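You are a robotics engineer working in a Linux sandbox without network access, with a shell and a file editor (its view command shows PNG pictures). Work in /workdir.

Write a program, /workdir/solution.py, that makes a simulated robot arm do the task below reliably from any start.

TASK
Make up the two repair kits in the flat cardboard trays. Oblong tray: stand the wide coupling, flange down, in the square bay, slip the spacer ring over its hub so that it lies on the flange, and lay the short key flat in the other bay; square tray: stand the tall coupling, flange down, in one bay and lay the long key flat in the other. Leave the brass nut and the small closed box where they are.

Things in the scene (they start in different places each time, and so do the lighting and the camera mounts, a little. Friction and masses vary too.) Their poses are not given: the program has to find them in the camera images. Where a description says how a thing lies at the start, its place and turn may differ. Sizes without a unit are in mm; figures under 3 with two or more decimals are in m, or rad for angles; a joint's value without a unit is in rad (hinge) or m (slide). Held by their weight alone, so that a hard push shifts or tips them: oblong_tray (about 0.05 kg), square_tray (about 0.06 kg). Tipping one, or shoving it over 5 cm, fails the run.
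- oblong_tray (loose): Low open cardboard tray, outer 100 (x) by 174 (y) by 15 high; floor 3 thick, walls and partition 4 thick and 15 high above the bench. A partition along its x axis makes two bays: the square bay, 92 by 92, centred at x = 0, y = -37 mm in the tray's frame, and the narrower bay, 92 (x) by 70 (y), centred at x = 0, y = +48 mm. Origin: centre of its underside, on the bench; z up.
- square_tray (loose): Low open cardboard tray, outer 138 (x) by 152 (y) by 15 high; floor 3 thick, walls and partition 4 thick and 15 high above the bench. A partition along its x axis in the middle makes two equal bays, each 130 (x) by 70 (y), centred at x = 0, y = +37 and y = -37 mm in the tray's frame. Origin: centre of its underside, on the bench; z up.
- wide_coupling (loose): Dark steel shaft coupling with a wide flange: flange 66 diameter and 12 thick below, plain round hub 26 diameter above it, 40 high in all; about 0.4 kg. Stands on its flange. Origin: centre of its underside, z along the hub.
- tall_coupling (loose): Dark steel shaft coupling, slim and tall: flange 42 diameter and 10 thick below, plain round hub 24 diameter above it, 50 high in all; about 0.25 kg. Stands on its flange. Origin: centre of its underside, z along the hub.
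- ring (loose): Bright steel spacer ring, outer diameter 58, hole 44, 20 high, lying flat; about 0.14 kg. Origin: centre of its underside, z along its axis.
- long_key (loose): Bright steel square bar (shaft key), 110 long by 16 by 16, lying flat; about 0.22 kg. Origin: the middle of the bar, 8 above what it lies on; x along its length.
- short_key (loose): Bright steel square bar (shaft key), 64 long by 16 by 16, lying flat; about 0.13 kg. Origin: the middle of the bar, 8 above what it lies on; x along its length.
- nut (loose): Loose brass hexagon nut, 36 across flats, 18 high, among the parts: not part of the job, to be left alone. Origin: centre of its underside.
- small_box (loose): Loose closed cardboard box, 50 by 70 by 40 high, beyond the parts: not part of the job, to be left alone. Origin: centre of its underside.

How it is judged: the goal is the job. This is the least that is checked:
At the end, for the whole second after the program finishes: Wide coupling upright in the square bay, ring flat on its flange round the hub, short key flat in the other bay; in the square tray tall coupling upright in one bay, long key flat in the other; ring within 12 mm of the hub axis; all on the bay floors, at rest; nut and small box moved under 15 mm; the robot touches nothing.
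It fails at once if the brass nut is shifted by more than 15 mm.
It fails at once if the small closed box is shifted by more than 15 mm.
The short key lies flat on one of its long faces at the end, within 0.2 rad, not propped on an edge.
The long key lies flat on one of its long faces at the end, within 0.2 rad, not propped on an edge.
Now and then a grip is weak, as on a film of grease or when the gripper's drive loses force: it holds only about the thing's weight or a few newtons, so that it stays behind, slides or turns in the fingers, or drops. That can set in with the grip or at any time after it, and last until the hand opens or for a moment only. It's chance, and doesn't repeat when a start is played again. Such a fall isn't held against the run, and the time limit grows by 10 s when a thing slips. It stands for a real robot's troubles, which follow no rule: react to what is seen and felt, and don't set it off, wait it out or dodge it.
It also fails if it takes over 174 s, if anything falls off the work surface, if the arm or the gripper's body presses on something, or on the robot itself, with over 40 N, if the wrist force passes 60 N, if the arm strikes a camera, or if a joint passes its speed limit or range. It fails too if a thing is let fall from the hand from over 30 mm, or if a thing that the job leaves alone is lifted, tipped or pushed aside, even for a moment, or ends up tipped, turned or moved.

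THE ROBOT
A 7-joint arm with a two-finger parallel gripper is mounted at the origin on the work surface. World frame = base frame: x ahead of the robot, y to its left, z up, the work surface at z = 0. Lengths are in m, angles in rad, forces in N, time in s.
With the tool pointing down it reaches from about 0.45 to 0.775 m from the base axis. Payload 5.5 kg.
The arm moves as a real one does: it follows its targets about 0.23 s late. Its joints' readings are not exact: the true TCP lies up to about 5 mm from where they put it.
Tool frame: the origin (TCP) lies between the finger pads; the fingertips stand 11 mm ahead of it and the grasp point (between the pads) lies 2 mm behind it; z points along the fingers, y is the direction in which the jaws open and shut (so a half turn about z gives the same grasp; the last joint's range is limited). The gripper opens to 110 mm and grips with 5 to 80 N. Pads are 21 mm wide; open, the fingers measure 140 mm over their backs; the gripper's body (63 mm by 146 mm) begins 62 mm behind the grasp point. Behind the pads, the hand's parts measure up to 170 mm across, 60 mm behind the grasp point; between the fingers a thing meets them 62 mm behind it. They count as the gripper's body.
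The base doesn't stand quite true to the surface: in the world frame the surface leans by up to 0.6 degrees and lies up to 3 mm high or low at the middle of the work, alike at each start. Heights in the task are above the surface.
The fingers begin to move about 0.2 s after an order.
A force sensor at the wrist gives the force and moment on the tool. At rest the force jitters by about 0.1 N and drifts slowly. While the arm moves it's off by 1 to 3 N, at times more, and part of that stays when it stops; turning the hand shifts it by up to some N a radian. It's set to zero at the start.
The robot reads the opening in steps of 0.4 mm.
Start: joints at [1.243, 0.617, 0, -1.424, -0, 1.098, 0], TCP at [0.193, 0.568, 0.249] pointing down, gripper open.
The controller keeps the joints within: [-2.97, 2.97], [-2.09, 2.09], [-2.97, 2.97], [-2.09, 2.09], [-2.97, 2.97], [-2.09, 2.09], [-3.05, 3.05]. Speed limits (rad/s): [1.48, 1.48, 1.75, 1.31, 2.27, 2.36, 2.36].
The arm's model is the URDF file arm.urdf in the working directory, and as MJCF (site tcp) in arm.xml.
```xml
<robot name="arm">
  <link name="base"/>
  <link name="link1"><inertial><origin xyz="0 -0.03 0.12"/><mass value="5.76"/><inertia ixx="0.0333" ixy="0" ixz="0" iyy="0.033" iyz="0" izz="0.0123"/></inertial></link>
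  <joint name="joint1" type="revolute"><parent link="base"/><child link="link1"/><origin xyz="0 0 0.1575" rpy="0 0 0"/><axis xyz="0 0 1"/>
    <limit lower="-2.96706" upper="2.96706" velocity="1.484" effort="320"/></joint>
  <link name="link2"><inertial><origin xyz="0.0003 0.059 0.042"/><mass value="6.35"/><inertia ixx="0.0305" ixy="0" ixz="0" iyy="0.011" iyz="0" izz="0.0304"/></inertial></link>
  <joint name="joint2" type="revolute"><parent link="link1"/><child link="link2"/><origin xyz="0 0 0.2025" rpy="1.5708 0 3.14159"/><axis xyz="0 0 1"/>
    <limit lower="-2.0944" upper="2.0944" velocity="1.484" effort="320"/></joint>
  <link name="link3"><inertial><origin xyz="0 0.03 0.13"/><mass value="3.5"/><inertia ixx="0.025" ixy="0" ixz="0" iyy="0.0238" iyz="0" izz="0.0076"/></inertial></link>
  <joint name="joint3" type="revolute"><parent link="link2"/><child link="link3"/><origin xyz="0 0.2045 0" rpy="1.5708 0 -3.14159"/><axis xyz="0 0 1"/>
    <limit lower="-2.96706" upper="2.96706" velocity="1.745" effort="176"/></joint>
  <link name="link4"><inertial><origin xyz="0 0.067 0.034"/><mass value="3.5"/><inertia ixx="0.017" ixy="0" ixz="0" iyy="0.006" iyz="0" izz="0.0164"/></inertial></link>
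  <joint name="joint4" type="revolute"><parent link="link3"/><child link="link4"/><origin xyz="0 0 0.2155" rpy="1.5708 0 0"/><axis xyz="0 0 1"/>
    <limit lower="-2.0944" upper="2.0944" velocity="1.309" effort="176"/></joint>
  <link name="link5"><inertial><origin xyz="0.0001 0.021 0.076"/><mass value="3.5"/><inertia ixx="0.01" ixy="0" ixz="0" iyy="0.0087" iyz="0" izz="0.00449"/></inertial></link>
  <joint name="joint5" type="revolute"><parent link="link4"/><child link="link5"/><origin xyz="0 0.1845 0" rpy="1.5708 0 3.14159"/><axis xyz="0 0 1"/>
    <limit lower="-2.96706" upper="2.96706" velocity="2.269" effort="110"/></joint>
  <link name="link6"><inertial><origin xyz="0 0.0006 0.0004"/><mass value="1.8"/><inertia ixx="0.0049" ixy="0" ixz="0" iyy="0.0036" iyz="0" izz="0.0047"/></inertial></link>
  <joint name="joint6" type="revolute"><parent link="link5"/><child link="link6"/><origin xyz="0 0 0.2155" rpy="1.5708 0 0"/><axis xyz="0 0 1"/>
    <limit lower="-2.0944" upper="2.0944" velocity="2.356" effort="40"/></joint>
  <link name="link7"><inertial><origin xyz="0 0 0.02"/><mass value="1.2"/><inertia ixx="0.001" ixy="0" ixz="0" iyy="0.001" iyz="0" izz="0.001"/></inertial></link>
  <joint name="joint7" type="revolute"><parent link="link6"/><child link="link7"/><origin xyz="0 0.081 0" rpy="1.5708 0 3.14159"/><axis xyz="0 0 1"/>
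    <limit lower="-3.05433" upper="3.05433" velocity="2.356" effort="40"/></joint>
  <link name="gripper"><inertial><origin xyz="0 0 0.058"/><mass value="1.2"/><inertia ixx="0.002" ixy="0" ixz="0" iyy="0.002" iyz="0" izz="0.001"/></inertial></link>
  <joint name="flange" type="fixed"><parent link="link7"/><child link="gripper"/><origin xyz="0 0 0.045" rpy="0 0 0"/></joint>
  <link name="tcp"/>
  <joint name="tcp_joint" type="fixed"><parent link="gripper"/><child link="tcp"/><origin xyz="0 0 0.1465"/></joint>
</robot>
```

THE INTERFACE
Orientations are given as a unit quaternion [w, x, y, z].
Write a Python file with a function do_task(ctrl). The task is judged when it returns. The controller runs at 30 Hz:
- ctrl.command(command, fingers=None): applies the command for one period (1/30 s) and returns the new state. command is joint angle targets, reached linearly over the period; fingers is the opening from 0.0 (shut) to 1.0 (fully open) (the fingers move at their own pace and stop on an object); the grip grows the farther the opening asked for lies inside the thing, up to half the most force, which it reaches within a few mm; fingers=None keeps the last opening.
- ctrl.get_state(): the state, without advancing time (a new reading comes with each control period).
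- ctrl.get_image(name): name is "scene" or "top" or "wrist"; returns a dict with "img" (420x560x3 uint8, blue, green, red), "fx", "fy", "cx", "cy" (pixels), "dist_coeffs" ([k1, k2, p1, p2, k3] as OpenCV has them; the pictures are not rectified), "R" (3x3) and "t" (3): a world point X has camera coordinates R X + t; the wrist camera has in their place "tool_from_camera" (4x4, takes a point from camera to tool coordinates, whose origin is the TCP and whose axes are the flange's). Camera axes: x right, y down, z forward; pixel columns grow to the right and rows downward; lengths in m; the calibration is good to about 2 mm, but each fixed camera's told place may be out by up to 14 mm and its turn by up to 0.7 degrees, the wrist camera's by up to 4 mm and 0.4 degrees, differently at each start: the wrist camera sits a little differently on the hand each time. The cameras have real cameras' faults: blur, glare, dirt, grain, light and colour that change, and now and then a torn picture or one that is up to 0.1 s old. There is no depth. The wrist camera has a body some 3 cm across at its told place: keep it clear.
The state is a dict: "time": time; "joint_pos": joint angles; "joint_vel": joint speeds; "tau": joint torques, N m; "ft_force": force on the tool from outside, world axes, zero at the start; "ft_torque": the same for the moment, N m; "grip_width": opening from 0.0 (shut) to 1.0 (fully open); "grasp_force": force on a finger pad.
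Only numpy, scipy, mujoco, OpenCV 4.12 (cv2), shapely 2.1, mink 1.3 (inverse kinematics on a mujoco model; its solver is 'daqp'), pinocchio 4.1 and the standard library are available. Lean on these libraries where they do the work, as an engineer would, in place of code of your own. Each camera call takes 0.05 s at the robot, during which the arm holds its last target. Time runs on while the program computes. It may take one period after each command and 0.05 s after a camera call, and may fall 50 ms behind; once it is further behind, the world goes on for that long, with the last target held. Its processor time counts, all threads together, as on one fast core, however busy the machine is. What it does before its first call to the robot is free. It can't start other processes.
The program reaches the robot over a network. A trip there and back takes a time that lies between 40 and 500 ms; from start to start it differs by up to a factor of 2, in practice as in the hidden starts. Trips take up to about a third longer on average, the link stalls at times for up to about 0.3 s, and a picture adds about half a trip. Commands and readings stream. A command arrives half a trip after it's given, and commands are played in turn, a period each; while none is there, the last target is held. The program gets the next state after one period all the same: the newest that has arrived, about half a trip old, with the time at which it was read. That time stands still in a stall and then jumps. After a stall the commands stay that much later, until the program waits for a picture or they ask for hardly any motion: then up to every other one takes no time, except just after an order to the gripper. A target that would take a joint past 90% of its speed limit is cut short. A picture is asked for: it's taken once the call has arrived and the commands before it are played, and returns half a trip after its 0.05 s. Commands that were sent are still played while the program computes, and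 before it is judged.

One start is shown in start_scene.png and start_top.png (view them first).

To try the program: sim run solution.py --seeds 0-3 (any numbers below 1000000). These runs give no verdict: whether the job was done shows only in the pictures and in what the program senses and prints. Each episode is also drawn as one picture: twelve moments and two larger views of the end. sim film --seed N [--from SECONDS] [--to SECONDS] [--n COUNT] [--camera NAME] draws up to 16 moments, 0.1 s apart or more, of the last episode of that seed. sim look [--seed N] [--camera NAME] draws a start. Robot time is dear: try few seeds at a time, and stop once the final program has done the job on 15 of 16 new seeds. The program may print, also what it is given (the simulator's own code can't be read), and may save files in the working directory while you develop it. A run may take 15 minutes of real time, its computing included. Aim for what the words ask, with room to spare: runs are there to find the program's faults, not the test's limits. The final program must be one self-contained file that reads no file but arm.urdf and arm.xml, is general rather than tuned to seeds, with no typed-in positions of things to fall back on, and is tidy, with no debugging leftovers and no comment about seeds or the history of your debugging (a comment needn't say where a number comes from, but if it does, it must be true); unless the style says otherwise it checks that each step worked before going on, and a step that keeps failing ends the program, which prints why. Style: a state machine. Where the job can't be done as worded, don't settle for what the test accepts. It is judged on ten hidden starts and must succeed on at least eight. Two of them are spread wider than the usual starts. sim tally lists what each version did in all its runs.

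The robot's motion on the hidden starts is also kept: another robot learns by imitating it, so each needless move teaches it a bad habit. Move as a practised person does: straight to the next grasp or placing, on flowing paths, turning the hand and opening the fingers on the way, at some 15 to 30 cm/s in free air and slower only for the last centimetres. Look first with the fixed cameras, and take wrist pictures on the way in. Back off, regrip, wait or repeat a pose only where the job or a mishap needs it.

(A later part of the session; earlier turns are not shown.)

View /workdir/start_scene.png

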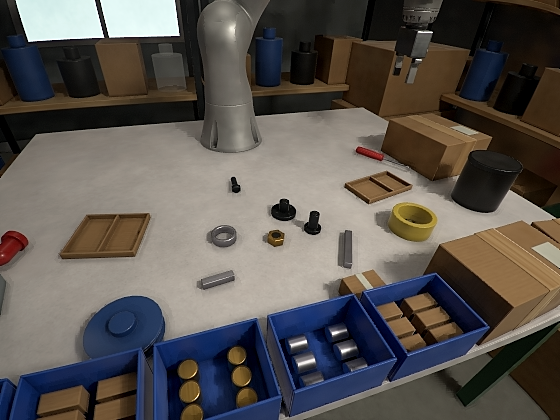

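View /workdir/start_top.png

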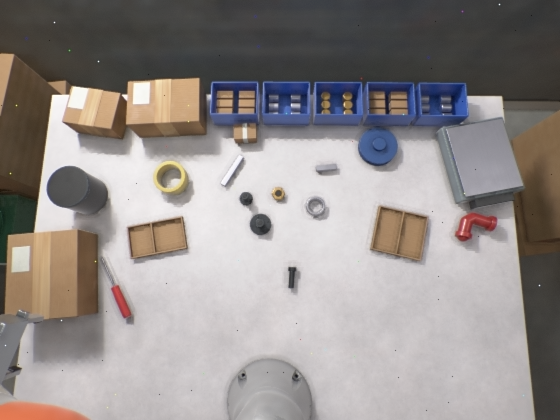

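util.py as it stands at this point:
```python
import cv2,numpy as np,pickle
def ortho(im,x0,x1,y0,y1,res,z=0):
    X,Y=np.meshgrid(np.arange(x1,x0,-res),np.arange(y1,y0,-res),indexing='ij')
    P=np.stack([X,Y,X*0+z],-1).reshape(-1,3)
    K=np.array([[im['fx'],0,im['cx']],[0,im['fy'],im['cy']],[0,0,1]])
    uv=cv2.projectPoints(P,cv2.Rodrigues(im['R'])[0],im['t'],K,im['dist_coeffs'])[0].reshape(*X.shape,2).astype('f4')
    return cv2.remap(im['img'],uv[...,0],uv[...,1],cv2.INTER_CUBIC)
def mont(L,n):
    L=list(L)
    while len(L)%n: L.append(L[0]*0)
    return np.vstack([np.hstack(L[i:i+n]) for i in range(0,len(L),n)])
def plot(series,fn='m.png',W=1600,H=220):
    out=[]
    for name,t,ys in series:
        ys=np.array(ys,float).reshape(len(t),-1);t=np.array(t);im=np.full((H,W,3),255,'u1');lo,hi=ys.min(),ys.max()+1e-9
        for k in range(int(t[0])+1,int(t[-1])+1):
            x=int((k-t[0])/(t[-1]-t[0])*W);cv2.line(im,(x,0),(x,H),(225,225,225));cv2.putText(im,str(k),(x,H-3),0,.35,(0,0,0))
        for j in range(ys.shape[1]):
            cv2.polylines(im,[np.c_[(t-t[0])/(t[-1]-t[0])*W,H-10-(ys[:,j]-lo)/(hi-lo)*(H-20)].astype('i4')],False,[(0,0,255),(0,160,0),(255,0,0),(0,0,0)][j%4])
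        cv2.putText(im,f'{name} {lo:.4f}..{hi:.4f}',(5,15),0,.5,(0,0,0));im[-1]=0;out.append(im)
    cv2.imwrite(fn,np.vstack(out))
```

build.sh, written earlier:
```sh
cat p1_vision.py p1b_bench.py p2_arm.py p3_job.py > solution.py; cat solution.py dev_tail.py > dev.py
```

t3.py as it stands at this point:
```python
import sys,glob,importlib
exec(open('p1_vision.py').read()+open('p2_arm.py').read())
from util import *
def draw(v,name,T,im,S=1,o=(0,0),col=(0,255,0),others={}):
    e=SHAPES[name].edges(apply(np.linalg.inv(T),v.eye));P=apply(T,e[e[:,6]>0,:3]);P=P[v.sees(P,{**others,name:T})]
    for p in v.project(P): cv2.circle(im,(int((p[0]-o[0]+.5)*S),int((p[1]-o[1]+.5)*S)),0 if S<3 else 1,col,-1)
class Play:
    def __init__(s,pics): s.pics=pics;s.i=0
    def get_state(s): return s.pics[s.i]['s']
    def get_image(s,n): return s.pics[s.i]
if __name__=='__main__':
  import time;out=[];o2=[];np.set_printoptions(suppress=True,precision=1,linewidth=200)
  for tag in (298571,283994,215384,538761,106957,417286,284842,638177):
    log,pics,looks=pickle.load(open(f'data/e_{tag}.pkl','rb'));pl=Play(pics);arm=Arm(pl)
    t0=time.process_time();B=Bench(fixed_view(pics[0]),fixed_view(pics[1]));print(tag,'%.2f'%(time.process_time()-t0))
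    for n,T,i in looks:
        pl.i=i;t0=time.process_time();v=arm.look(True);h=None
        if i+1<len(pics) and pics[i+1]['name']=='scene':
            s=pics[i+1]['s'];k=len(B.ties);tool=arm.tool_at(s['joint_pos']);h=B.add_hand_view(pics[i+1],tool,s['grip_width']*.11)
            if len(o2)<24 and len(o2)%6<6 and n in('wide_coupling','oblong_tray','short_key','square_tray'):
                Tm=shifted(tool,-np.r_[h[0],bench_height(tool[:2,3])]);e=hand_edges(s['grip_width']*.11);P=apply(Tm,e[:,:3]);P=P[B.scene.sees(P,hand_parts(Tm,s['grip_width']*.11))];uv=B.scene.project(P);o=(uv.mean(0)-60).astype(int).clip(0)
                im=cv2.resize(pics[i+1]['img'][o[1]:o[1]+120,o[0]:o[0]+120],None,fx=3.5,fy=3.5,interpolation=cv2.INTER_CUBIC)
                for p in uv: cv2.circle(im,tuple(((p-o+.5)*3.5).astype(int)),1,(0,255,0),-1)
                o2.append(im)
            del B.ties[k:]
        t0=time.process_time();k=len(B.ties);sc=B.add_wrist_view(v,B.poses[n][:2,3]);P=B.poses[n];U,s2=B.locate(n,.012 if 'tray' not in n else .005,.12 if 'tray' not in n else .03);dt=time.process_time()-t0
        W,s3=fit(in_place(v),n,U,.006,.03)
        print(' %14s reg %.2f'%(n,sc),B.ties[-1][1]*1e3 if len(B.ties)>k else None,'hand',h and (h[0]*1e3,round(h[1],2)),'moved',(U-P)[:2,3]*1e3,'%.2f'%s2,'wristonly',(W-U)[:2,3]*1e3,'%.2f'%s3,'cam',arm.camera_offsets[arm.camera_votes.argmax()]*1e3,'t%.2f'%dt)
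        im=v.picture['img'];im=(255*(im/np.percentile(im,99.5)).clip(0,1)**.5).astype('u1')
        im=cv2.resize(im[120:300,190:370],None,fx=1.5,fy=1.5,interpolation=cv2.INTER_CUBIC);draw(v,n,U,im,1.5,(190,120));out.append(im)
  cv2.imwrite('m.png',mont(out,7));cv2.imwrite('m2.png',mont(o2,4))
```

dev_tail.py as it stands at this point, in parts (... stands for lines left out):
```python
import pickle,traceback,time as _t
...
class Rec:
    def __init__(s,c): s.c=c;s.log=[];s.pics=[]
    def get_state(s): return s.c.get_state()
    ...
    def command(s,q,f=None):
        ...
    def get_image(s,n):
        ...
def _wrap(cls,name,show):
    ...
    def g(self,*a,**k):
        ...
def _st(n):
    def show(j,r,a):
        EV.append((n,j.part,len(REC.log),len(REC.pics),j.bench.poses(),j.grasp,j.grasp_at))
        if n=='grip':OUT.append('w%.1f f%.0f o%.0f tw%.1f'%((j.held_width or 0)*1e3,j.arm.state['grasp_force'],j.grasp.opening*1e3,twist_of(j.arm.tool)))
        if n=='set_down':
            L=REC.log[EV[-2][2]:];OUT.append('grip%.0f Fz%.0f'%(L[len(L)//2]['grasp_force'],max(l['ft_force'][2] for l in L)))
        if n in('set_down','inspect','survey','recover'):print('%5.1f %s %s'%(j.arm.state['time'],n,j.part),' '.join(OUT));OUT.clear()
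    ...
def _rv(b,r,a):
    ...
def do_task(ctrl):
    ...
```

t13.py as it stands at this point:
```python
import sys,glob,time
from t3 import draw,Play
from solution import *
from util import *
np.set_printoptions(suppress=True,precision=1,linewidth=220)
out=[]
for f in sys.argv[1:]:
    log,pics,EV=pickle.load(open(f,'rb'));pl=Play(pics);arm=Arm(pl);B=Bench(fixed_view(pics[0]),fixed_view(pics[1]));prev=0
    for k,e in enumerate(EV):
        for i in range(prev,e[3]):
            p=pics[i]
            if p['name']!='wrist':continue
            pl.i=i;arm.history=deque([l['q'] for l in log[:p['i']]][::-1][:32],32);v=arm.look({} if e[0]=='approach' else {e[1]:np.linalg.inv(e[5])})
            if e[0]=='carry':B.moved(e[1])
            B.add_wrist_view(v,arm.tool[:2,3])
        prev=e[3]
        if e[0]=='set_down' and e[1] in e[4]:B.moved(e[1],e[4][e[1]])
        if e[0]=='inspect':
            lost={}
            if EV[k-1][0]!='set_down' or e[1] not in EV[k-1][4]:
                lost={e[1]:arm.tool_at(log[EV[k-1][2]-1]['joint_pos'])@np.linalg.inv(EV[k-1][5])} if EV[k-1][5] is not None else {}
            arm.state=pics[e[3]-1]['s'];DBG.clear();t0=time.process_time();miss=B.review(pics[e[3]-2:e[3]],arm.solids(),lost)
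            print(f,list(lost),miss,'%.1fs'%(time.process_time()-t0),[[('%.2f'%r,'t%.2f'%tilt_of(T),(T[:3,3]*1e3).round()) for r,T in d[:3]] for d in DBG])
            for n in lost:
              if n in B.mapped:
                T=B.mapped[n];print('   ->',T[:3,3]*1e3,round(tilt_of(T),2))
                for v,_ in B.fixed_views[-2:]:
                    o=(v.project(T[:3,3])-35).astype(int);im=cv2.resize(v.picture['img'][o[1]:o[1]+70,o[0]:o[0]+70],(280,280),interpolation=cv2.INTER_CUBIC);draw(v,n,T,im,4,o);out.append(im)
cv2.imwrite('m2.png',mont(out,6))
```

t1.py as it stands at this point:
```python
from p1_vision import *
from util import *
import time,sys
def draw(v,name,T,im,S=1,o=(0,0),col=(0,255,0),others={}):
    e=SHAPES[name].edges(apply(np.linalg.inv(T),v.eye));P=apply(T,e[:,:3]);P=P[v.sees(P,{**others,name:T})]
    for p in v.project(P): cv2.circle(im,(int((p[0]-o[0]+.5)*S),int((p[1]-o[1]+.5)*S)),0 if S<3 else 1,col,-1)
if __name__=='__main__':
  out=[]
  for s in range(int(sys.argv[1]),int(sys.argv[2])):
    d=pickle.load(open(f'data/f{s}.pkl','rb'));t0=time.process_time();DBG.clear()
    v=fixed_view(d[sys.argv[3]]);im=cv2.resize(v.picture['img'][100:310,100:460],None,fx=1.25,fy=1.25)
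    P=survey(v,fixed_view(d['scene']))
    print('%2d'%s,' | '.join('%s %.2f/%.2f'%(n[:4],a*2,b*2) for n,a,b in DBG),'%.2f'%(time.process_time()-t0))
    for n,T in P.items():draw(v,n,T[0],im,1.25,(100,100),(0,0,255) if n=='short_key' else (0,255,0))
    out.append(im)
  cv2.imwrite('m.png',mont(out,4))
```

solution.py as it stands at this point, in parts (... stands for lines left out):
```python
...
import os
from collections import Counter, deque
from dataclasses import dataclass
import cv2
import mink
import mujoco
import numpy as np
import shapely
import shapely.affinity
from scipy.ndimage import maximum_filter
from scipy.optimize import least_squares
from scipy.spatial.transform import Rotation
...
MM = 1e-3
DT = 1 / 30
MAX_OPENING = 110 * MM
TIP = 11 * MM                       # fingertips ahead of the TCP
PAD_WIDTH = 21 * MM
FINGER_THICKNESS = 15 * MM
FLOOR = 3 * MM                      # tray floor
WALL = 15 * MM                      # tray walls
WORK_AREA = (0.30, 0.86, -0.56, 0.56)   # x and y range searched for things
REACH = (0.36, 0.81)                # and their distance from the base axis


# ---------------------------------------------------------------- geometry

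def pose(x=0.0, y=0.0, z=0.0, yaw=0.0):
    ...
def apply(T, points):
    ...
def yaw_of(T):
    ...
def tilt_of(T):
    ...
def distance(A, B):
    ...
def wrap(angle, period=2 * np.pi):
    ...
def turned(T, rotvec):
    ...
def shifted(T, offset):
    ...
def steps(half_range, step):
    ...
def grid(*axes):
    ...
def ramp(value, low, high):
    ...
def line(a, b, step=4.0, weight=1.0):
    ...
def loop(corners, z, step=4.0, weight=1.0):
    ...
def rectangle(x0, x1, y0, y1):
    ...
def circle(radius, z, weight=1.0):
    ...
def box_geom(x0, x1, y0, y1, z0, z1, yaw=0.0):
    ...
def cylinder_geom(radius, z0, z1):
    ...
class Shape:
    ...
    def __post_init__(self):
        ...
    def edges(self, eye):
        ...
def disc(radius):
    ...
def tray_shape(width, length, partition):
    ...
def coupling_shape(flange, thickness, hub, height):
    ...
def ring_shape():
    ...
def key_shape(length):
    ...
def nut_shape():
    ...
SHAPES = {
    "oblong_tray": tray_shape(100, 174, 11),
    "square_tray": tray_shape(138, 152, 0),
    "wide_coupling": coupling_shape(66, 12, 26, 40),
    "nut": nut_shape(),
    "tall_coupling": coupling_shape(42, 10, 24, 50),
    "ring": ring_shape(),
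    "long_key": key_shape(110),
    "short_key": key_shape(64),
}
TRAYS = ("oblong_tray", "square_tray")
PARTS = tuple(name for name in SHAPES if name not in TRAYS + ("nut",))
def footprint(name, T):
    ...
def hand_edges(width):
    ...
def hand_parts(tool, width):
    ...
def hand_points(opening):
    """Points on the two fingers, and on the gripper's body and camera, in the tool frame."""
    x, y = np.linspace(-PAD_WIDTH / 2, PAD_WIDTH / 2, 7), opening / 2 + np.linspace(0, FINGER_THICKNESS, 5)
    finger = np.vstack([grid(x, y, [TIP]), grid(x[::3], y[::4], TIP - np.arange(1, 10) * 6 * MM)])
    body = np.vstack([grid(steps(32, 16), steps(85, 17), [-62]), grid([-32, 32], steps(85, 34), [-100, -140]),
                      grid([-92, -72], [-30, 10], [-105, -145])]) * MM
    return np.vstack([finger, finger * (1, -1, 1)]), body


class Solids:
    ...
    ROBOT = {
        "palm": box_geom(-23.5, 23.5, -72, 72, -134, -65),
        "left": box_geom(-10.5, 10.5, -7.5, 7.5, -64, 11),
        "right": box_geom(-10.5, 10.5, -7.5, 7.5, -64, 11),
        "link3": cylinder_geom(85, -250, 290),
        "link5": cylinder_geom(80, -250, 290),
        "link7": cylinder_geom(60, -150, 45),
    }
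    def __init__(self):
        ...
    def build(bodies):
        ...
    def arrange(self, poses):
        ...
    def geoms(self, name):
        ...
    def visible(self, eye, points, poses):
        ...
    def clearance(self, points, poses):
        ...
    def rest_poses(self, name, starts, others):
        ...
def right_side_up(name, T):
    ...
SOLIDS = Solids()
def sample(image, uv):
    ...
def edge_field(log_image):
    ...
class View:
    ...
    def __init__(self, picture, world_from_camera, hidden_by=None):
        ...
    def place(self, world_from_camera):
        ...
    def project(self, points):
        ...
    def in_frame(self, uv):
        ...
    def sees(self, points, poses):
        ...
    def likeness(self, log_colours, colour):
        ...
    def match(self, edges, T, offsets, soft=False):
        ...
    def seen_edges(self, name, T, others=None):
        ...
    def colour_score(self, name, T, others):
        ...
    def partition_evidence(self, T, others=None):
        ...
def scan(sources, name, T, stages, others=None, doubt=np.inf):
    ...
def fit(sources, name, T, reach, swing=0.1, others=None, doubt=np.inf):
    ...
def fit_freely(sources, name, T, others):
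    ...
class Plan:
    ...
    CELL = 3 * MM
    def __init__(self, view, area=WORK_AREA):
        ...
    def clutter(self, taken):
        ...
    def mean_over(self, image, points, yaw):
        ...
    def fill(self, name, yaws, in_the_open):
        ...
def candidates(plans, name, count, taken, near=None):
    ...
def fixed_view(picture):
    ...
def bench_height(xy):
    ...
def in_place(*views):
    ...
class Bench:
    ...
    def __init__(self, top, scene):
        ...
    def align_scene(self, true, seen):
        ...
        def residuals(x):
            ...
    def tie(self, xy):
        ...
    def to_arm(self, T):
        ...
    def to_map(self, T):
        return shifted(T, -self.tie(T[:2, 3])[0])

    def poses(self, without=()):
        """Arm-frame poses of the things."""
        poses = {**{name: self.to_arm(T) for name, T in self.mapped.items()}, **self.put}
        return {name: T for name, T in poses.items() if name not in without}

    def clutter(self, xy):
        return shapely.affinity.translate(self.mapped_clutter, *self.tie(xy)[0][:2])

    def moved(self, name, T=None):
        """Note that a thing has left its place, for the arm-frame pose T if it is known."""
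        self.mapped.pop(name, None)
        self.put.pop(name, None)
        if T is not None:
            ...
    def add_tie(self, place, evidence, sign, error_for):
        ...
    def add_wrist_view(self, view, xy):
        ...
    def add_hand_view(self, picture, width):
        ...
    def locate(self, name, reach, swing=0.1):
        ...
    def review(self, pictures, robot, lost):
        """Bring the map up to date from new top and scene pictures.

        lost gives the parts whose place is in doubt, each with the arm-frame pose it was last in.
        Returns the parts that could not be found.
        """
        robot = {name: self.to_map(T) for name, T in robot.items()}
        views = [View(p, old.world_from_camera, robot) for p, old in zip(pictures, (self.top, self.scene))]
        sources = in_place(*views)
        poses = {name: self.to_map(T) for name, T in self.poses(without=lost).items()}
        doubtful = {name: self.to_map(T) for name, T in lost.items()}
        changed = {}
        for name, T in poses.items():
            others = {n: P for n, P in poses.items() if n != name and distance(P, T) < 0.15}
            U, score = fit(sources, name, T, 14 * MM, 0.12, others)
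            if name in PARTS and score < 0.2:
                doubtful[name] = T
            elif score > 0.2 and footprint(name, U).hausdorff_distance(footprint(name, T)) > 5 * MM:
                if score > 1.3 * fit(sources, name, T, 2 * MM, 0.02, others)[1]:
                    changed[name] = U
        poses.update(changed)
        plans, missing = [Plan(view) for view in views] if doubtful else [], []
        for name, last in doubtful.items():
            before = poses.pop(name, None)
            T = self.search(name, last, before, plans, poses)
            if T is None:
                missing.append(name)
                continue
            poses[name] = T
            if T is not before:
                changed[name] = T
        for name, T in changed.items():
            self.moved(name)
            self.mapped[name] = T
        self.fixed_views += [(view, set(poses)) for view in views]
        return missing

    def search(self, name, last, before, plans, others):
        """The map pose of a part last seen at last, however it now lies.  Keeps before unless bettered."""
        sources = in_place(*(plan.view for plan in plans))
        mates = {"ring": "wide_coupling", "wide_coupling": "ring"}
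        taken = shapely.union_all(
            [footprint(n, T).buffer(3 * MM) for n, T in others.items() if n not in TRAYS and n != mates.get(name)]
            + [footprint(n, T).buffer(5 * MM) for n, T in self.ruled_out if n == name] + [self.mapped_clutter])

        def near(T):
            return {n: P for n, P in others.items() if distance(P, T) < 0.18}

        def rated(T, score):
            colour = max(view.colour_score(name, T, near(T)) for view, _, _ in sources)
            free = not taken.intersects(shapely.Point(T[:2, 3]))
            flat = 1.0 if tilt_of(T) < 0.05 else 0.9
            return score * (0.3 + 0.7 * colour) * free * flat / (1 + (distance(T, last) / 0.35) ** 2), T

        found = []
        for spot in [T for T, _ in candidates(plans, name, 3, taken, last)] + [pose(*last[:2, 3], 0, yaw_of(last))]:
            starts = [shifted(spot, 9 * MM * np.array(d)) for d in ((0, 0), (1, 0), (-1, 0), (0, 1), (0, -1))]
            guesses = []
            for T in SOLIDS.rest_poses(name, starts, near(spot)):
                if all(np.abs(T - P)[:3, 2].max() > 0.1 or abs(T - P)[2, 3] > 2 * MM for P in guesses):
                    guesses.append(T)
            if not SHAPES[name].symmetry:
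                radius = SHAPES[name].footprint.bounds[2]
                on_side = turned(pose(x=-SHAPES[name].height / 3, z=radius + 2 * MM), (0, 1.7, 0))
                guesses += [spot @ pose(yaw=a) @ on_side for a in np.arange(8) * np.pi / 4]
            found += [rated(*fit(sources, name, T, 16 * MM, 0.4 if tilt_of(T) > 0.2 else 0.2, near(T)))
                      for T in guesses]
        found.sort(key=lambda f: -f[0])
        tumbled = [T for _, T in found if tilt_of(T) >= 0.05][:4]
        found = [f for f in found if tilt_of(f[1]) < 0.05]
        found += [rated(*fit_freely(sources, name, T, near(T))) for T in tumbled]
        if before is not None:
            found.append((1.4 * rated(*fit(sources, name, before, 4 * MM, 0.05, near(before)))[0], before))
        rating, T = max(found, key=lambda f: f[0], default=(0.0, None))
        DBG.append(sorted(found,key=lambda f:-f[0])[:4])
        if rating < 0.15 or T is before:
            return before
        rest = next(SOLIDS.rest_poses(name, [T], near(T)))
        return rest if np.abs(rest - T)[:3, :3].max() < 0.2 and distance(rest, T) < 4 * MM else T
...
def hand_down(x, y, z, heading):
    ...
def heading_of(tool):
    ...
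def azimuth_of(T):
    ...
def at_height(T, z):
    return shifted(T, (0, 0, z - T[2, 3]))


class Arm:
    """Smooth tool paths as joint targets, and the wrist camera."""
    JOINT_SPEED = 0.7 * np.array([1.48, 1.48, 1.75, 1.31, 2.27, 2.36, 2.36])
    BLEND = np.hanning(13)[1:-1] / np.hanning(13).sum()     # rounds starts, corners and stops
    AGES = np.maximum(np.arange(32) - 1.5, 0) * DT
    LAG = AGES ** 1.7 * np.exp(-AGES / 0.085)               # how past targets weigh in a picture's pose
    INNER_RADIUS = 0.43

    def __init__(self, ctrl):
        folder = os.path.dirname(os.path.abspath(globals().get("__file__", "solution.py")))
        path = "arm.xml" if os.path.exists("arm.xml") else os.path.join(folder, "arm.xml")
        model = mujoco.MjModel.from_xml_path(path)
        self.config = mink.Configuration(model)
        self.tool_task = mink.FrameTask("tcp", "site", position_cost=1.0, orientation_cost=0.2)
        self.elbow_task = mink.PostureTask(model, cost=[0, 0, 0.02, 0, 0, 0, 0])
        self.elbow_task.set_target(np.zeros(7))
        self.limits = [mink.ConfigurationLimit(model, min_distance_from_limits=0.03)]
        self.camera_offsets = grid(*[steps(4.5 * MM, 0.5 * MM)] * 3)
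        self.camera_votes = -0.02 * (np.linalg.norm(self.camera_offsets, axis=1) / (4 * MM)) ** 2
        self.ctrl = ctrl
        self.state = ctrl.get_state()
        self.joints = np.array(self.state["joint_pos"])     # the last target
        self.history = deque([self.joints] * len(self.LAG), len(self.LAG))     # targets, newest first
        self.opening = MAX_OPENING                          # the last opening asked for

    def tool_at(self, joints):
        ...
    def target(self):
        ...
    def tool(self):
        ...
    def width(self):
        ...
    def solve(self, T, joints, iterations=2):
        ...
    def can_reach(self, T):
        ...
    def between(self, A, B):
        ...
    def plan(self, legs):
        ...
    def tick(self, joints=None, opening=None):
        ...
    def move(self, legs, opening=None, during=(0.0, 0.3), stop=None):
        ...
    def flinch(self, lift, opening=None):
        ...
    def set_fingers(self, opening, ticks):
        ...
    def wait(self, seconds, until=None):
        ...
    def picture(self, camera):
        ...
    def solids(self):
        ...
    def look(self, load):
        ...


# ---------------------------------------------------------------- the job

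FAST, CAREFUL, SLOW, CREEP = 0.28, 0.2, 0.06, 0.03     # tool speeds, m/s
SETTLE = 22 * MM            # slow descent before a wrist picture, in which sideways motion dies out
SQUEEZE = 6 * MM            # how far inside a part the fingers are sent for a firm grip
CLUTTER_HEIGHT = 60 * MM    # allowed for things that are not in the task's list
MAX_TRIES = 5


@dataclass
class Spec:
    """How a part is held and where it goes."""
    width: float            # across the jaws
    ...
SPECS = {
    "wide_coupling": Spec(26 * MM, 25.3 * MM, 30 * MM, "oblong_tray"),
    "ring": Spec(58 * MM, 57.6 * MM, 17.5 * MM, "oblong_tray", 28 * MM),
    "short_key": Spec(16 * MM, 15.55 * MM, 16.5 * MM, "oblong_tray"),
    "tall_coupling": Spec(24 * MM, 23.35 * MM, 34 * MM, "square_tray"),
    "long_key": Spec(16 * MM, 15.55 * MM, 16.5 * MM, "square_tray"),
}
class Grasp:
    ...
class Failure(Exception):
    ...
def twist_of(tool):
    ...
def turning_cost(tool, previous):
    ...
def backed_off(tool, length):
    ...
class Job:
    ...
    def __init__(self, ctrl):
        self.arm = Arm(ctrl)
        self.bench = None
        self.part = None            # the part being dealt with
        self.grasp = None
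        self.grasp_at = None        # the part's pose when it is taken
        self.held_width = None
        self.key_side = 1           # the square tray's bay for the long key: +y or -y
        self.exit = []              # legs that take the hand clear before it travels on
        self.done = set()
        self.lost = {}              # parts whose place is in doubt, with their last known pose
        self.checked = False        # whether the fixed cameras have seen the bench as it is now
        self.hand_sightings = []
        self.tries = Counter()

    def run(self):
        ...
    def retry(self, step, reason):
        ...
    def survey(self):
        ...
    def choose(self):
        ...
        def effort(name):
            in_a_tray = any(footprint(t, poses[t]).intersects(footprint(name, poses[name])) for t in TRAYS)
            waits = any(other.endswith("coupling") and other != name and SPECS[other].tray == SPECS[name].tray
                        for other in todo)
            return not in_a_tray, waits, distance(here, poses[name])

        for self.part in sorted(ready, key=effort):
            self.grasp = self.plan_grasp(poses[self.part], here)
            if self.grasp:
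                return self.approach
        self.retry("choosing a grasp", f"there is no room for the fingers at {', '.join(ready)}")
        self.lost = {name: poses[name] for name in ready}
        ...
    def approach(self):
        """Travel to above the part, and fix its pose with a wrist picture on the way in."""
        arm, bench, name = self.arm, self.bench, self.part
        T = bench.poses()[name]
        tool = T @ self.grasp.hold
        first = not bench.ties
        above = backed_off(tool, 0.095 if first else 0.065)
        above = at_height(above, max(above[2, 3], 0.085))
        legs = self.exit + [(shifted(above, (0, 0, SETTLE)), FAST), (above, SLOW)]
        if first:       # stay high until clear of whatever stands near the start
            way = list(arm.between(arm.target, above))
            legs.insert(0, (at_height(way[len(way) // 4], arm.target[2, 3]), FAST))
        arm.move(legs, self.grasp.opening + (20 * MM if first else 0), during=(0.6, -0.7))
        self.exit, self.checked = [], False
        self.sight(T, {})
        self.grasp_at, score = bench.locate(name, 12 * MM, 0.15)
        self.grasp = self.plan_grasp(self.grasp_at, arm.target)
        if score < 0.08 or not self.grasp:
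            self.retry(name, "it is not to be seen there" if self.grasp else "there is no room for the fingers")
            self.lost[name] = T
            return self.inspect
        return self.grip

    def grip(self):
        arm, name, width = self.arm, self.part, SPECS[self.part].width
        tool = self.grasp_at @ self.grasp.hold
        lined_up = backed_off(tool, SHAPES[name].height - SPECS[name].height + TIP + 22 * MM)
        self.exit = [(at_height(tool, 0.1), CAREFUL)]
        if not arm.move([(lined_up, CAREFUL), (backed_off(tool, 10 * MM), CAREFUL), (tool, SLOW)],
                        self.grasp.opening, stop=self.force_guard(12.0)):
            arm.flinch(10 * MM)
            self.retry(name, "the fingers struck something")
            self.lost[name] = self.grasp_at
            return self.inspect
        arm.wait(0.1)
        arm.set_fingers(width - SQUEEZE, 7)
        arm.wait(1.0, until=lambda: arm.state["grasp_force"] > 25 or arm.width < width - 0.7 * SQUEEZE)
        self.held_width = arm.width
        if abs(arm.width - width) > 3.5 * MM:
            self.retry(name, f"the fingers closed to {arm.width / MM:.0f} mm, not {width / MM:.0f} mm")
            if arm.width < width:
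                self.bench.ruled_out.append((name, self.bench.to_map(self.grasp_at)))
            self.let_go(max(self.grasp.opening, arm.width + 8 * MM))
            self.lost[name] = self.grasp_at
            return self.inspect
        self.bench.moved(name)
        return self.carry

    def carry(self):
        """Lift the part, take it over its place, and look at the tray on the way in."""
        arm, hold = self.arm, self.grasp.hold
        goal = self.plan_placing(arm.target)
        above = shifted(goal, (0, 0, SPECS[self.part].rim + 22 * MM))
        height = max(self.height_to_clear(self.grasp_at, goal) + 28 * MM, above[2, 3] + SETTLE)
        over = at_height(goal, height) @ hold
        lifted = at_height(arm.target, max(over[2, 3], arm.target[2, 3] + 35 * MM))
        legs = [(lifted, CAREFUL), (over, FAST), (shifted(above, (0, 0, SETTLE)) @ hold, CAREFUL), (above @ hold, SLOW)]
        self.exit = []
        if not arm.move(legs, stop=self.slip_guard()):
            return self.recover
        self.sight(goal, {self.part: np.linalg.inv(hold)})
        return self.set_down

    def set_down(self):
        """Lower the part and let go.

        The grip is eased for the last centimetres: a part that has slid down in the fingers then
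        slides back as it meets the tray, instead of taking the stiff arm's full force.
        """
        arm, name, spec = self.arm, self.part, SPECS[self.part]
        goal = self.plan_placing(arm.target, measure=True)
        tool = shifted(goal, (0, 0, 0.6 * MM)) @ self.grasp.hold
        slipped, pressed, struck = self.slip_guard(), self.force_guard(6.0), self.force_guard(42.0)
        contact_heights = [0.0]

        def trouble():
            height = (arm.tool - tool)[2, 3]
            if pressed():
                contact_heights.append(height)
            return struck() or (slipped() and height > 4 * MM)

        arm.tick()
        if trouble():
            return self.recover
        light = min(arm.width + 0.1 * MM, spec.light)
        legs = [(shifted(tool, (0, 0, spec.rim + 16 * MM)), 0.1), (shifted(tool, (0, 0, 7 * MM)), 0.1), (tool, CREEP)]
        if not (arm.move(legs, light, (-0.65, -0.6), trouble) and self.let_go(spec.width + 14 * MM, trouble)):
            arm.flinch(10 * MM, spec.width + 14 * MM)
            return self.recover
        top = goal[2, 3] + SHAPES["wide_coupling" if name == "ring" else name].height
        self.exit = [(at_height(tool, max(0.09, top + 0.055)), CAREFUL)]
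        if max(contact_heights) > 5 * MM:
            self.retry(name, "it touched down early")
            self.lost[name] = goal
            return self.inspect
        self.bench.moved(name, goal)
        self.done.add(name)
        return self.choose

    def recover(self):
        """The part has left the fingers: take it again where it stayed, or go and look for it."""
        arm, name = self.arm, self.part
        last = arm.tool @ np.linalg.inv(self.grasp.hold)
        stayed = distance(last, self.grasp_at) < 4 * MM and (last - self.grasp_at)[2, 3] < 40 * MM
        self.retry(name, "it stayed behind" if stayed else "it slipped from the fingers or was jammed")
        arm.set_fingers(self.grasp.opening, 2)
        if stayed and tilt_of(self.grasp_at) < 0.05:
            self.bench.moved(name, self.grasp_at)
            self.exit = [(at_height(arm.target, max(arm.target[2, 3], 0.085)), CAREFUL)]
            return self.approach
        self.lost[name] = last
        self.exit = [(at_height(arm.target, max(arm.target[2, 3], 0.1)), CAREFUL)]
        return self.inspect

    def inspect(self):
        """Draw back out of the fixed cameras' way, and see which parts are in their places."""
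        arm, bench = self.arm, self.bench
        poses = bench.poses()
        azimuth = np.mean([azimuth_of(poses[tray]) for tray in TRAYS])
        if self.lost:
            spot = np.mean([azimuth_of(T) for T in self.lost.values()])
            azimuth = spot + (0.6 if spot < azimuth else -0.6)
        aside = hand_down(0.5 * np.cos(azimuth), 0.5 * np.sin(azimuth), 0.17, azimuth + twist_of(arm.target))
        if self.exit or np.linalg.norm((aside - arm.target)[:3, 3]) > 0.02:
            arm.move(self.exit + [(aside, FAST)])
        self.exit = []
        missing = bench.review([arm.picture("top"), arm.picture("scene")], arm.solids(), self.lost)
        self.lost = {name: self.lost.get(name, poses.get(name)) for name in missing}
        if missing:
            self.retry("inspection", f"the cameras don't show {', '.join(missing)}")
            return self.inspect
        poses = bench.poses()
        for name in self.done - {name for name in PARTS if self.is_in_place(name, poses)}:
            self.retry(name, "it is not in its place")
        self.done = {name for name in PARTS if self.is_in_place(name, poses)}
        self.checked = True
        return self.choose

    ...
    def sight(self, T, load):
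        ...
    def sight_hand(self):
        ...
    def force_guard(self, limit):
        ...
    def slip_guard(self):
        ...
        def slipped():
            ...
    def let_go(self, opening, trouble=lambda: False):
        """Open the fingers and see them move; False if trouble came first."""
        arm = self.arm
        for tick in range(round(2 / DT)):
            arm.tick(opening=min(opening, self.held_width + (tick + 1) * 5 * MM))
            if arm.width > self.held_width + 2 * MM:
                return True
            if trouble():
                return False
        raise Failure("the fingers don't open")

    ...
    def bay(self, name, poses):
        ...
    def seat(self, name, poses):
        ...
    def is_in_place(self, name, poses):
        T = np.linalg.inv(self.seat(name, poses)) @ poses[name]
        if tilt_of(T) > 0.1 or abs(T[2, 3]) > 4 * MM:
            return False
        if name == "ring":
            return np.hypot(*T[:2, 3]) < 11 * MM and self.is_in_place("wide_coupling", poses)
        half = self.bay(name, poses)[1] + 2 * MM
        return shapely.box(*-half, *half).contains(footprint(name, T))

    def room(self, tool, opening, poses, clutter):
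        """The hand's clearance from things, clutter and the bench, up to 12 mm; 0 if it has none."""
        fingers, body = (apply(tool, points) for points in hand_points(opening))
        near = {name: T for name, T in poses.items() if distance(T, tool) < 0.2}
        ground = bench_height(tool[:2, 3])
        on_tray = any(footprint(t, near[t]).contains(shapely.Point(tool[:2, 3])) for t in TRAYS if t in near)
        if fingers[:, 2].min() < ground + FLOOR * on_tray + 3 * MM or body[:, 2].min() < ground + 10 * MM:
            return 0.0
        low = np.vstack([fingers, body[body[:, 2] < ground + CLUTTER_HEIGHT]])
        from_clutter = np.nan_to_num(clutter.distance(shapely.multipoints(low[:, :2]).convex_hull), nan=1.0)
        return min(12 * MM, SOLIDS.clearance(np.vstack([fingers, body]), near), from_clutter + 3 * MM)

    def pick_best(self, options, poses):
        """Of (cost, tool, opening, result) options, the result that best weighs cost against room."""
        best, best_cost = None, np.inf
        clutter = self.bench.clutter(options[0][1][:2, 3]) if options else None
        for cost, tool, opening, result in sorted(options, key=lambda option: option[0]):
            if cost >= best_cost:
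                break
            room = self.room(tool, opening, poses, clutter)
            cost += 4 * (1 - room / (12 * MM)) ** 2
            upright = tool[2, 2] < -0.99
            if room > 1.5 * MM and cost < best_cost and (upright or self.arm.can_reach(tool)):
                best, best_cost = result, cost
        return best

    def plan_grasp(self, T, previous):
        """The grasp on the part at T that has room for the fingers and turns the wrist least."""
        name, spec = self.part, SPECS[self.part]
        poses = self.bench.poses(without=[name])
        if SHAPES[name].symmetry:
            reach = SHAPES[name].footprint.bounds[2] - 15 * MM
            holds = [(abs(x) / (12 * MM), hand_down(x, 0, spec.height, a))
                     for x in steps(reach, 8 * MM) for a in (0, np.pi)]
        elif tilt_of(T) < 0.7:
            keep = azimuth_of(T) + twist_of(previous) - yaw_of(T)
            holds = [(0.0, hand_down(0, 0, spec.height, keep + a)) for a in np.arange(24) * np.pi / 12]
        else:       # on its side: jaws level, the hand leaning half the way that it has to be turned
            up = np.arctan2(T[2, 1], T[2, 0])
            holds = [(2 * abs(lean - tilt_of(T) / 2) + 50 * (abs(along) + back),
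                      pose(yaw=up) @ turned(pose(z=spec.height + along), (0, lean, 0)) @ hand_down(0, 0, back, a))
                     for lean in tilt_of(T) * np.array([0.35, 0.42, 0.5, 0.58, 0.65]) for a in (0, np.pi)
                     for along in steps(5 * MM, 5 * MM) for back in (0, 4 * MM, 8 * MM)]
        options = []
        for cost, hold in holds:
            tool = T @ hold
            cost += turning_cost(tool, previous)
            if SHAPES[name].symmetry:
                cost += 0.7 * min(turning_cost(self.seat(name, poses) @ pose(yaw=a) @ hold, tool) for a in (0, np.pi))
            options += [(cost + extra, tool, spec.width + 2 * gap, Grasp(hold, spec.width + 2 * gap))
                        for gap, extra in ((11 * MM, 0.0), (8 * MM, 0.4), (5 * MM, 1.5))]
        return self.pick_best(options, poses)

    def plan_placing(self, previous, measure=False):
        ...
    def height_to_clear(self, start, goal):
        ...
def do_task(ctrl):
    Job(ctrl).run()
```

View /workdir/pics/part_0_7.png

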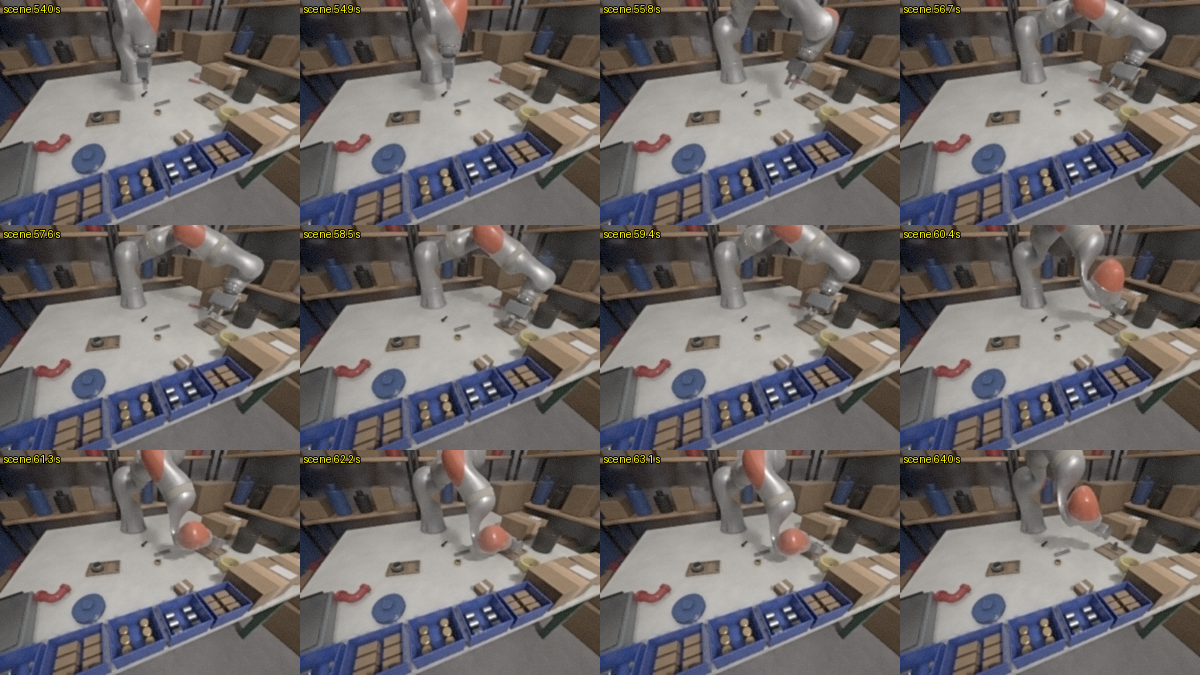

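```bash
cd /workdir; python - <<'E'
def rep(s,a,b):
    assert a in s,a
    return s.replace(a,b)
s=open('p1_vision.py').read()
s=rep(s,"(0.30, 0.86, -0.56, 0.56)","(0.27, 0.86, -0.57, 0.57)")
s=rep(s,'''                      grid([-92, -72], [-30, 10], [-105, -145])]) * MM''','''                      grid([-92, -72], [-30, 10], [-105, -145]), grid([-55, 55], [-55, 55], [-200, -260])]) * MM''')
s=rep(s,"and on the gripper's body and camera, in","and on the gripper's body, camera and wrist, in")
s=rep(s,"import os\n","")
open('p1_vision.py','w').write(s)

s=open('p1b_bench.py').read()
s=rep(s,"        DBG.append(sorted(found,key=lambda f:-f[0])[:4])\n","");s=rep(s,"DBG=[]\n","")
s=rep(s,'''        if rating < 0.15 or T is before:
            return before
''','''        if T is before or rating < 0.15:
            return before if rating > 0.08 else None
''')
s=rep(s,"if name in PARTS and score < 0.2:","if name in PARTS and score and score < 0.2:     # a score of 0: hidden from both cameras")
s=rep(s,'''    def clutter(self, xy):
        return shapely.affinity.translate(self.mapped_clutter, *self.tie(xy)[0][:2])
''','''    def clutter(self, xy, tall=False):
        """The ground covered by unlisted things near a place; big ones count as tall."""
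        clutter = self.mapped_clutter
        if tall:
            x0, x1, y0, y1 = WORK_AREA
            inside = shapely.box(x0, y0, x1, y1).buffer(-10 * MM)
            clutter = shapely.union_all([blob for blob in shapely.get_parts(clutter)
                                         if blob.area > 0.016 or not inside.contains(blob)])
        return shapely.affinity.translate(clutter, *self.tie(xy)[0][:2])
''')
s=rep(s,'''            if T is None:
                missing.append(name)
''','''            if T is None:
                missing.append(name)
                self.moved(name)
''')
open('p1b_bench.py','w').write(s)

s=open('p2_arm.py').read()
s=rep(s,'''        folder = os.path.dirname(os.path.abspath(globals().get("__file__", "solution.py")))
        path = "arm.xml" if os.path.exists("arm.xml") else os.path.join(folder, "arm.xml")
        model = mujoco.MjModel.from_xml_path(path)
''','''        model = mujoco.MjModel.from_xml_path("arm.xml")
''')
s=rep(s,'''        self.camera_offsets = grid(''','''        # Possible errors of the wrist camera's mount, and the evidence for each.
        self.camera_offsets = grid(''')
s=rep(s,"    INNER_RADIUS = 0.43\n","    INNER_RADIUS = 0.43                                     # paths keep this far from the base axis\n")
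open('p2_arm.py','w').write(s)

s=open('p3_job.py').read()
s=rep(s,"CLUTTER_HEIGHT = 60 * MM    # allowed for things that are not in the task's list\n","CLUTTER_HEIGHT = 60 * MM    # allowed for small things that are not in the task's list\nTALL_CLUTTER_HEIGHT = 150 * MM\n")
s=rep(s,"        self.held_width = None\n","")
s=rep(s,'''        if score < 0.08 or not self.grasp:''','''        if score < (0.08 if name in bench.mapped else 0.2) or not self.grasp:''')
s=rep(s,'''        arm.wait(1.0, until=lambda: arm.state["grasp_force"] > 25 or arm.width < width - 0.7 * SQUEEZE)
        self.held_width = arm.width
''','''        arm.wait(1.2, until=lambda: arm.width < width - 0.7 * SQUEEZE
                 or (arm.width < width + 0.5 * MM and arm.state["grasp_force"] > 3))
''')
s=rep(s,'''            arm.flinch(10 * MM, spec.width + 14 * MM)
            return self.recover''','''            return self.recover''')
s=rep(s,'''        stayed = distance(last, self.grasp_at) < 4 * MM and (last - self.grasp_at)[2, 3] < 40 * MM
''','''        stayed = distance(last, self.grasp_at) < 13 * MM and (last - self.grasp_at)[2, 3] < 50 * MM
        arm.flinch(15 * MM, SPECS[name].width + 14 * MM)
''')
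s=rep(s,"        arm.set_fingers(self.grasp.opening, 2)\n","")
s=rep(s,'''            self.exit = [(at_height(arm.target, max(arm.target[2, 3], 0.085)), CAREFUL)]
            return self.approach
        self.lost[name] = last
        self.exit = [(at_height(arm.target, max(arm.target[2, 3], 0.1)), CAREFUL)]
''','''            return self.approach
        self.lost[name] = last
''')
s=rep(s,'''        if stayed and tilt_of''','''        self.exit = [(at_height(arm.target, max(arm.target[2, 3], 0.1)), CAREFUL)]
        if stayed and tilt_of''')
s=rep(s,'''        arm = self.arm
        for tick in range(round(2 / DT)):
            arm.tick(opening=min(opening, self.held_width + (tick + 1) * 5 * MM))
            if arm.width > self.held_width + 2 * MM:''','''        arm, closed = self.arm, self.arm.width
        for tick in range(round(2 / DT)):
            arm.tick(opening=min(opening, closed + (tick + 1) * 5 * MM))
            if arm.width > closed + 2 * MM:''')
s=rep(s,"azimuth = spot + (0.6 if spot < azimuth else -0.6)","azimuth = spot + (0.6 if spot < azimuth else -0.6) * (1 + 0.25 * self.tries[\"inspection\"])")
s=rep(s,"half = self.bay(name, poses)[1] + 2 * MM","half = self.bay(name, poses)[1] + 1.5 * MM")
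s=rep(s,"def room(self, tool, opening, poses, clutter):","def room(self, tool, opening, poses, clutter, tall_clutter):")
a=s.index("        low = np.vstack([fingers");b=s.index("    def pick_best")
s=s[:a]+'''
        def gap(obstacles, height):
            low = np.vstack([fingers, body[body[:, 2] < ground + height]])
            return np.nan_to_num(obstacles.distance(shapely.multipoints(low[:, :2]).convex_hull), nan=1.0)

        # The clutter's outline takes in its shadow and its height is a guess, so it never vetoes.
        return min(12 * MM, SOLIDS.clearance(np.vstack([fingers, body]), near),
                   gap(clutter, CLUTTER_HEIGHT) + 2 * MM, gap(tall_clutter, TALL_CLUTTER_HEIGHT) + 4 * MM)

'''+s[b:]
s=rep(s,"clutter = self.bench.clutter(options[0][1][:2, 3]) if options else None","clutter = [self.bench.clutter(options[0][1][:2, 3], tall) for tall in (False, True)]").replace("poses, clutter)\n            cost","poses, *clutter)\n            cost")
s=rep(s,"(5 * MM, 1.5))]","(5 * MM, 1.5), (3.5 * MM, 3.0))]")
s=rep(s,"    Job(ctrl).run()","    Job(ctrl).run()")
open('p3_job.py','w').write(s)
s=open('dev_tail.py').read().replace("(j.held_width or 0)","j.arm.width");open('dev_tail.py','w').write(s)
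s=open('t13.py').read().replace("DBG.clear();","DBG=[];");open('t13.py','w').write(s)
E
sh build.sh; cat > t1.py <<'E'
from t3 import draw
from solution import *
from util import *
out=[]
for s in range(24):
    d=pickle.load(open(f'data/f{s}.pkl','rb'));v=fixed_view(d['top2']);B=Bench(v,fixed_view(d['scene']));im=cv2.resize(v.picture['img'][90:310,70:490],None,fx=1.1,fy=1.1)
    for n,T in B.mapped.items():draw(v,n,T,im,1.1,(70,90),(0,0,255) if n=='short_key' else (0,255,0))
    for c,col in((B.mapped_clutter,(255,0,255)),(B.clutter([.5,0],True),(0,255,255))):
      for p in shapely.get_parts(c):
        q=np.array(p.exterior.coords);cv2.polylines(im,[((v.project(np.c_[q,q[:,0]*0+.012])-(70,90))*1.1).astype('i4')],True,col)
    out.append(im)
cv2.imwrite('m.png',mont(out,4))
E
python t1.py
```

View /workdir/m.png

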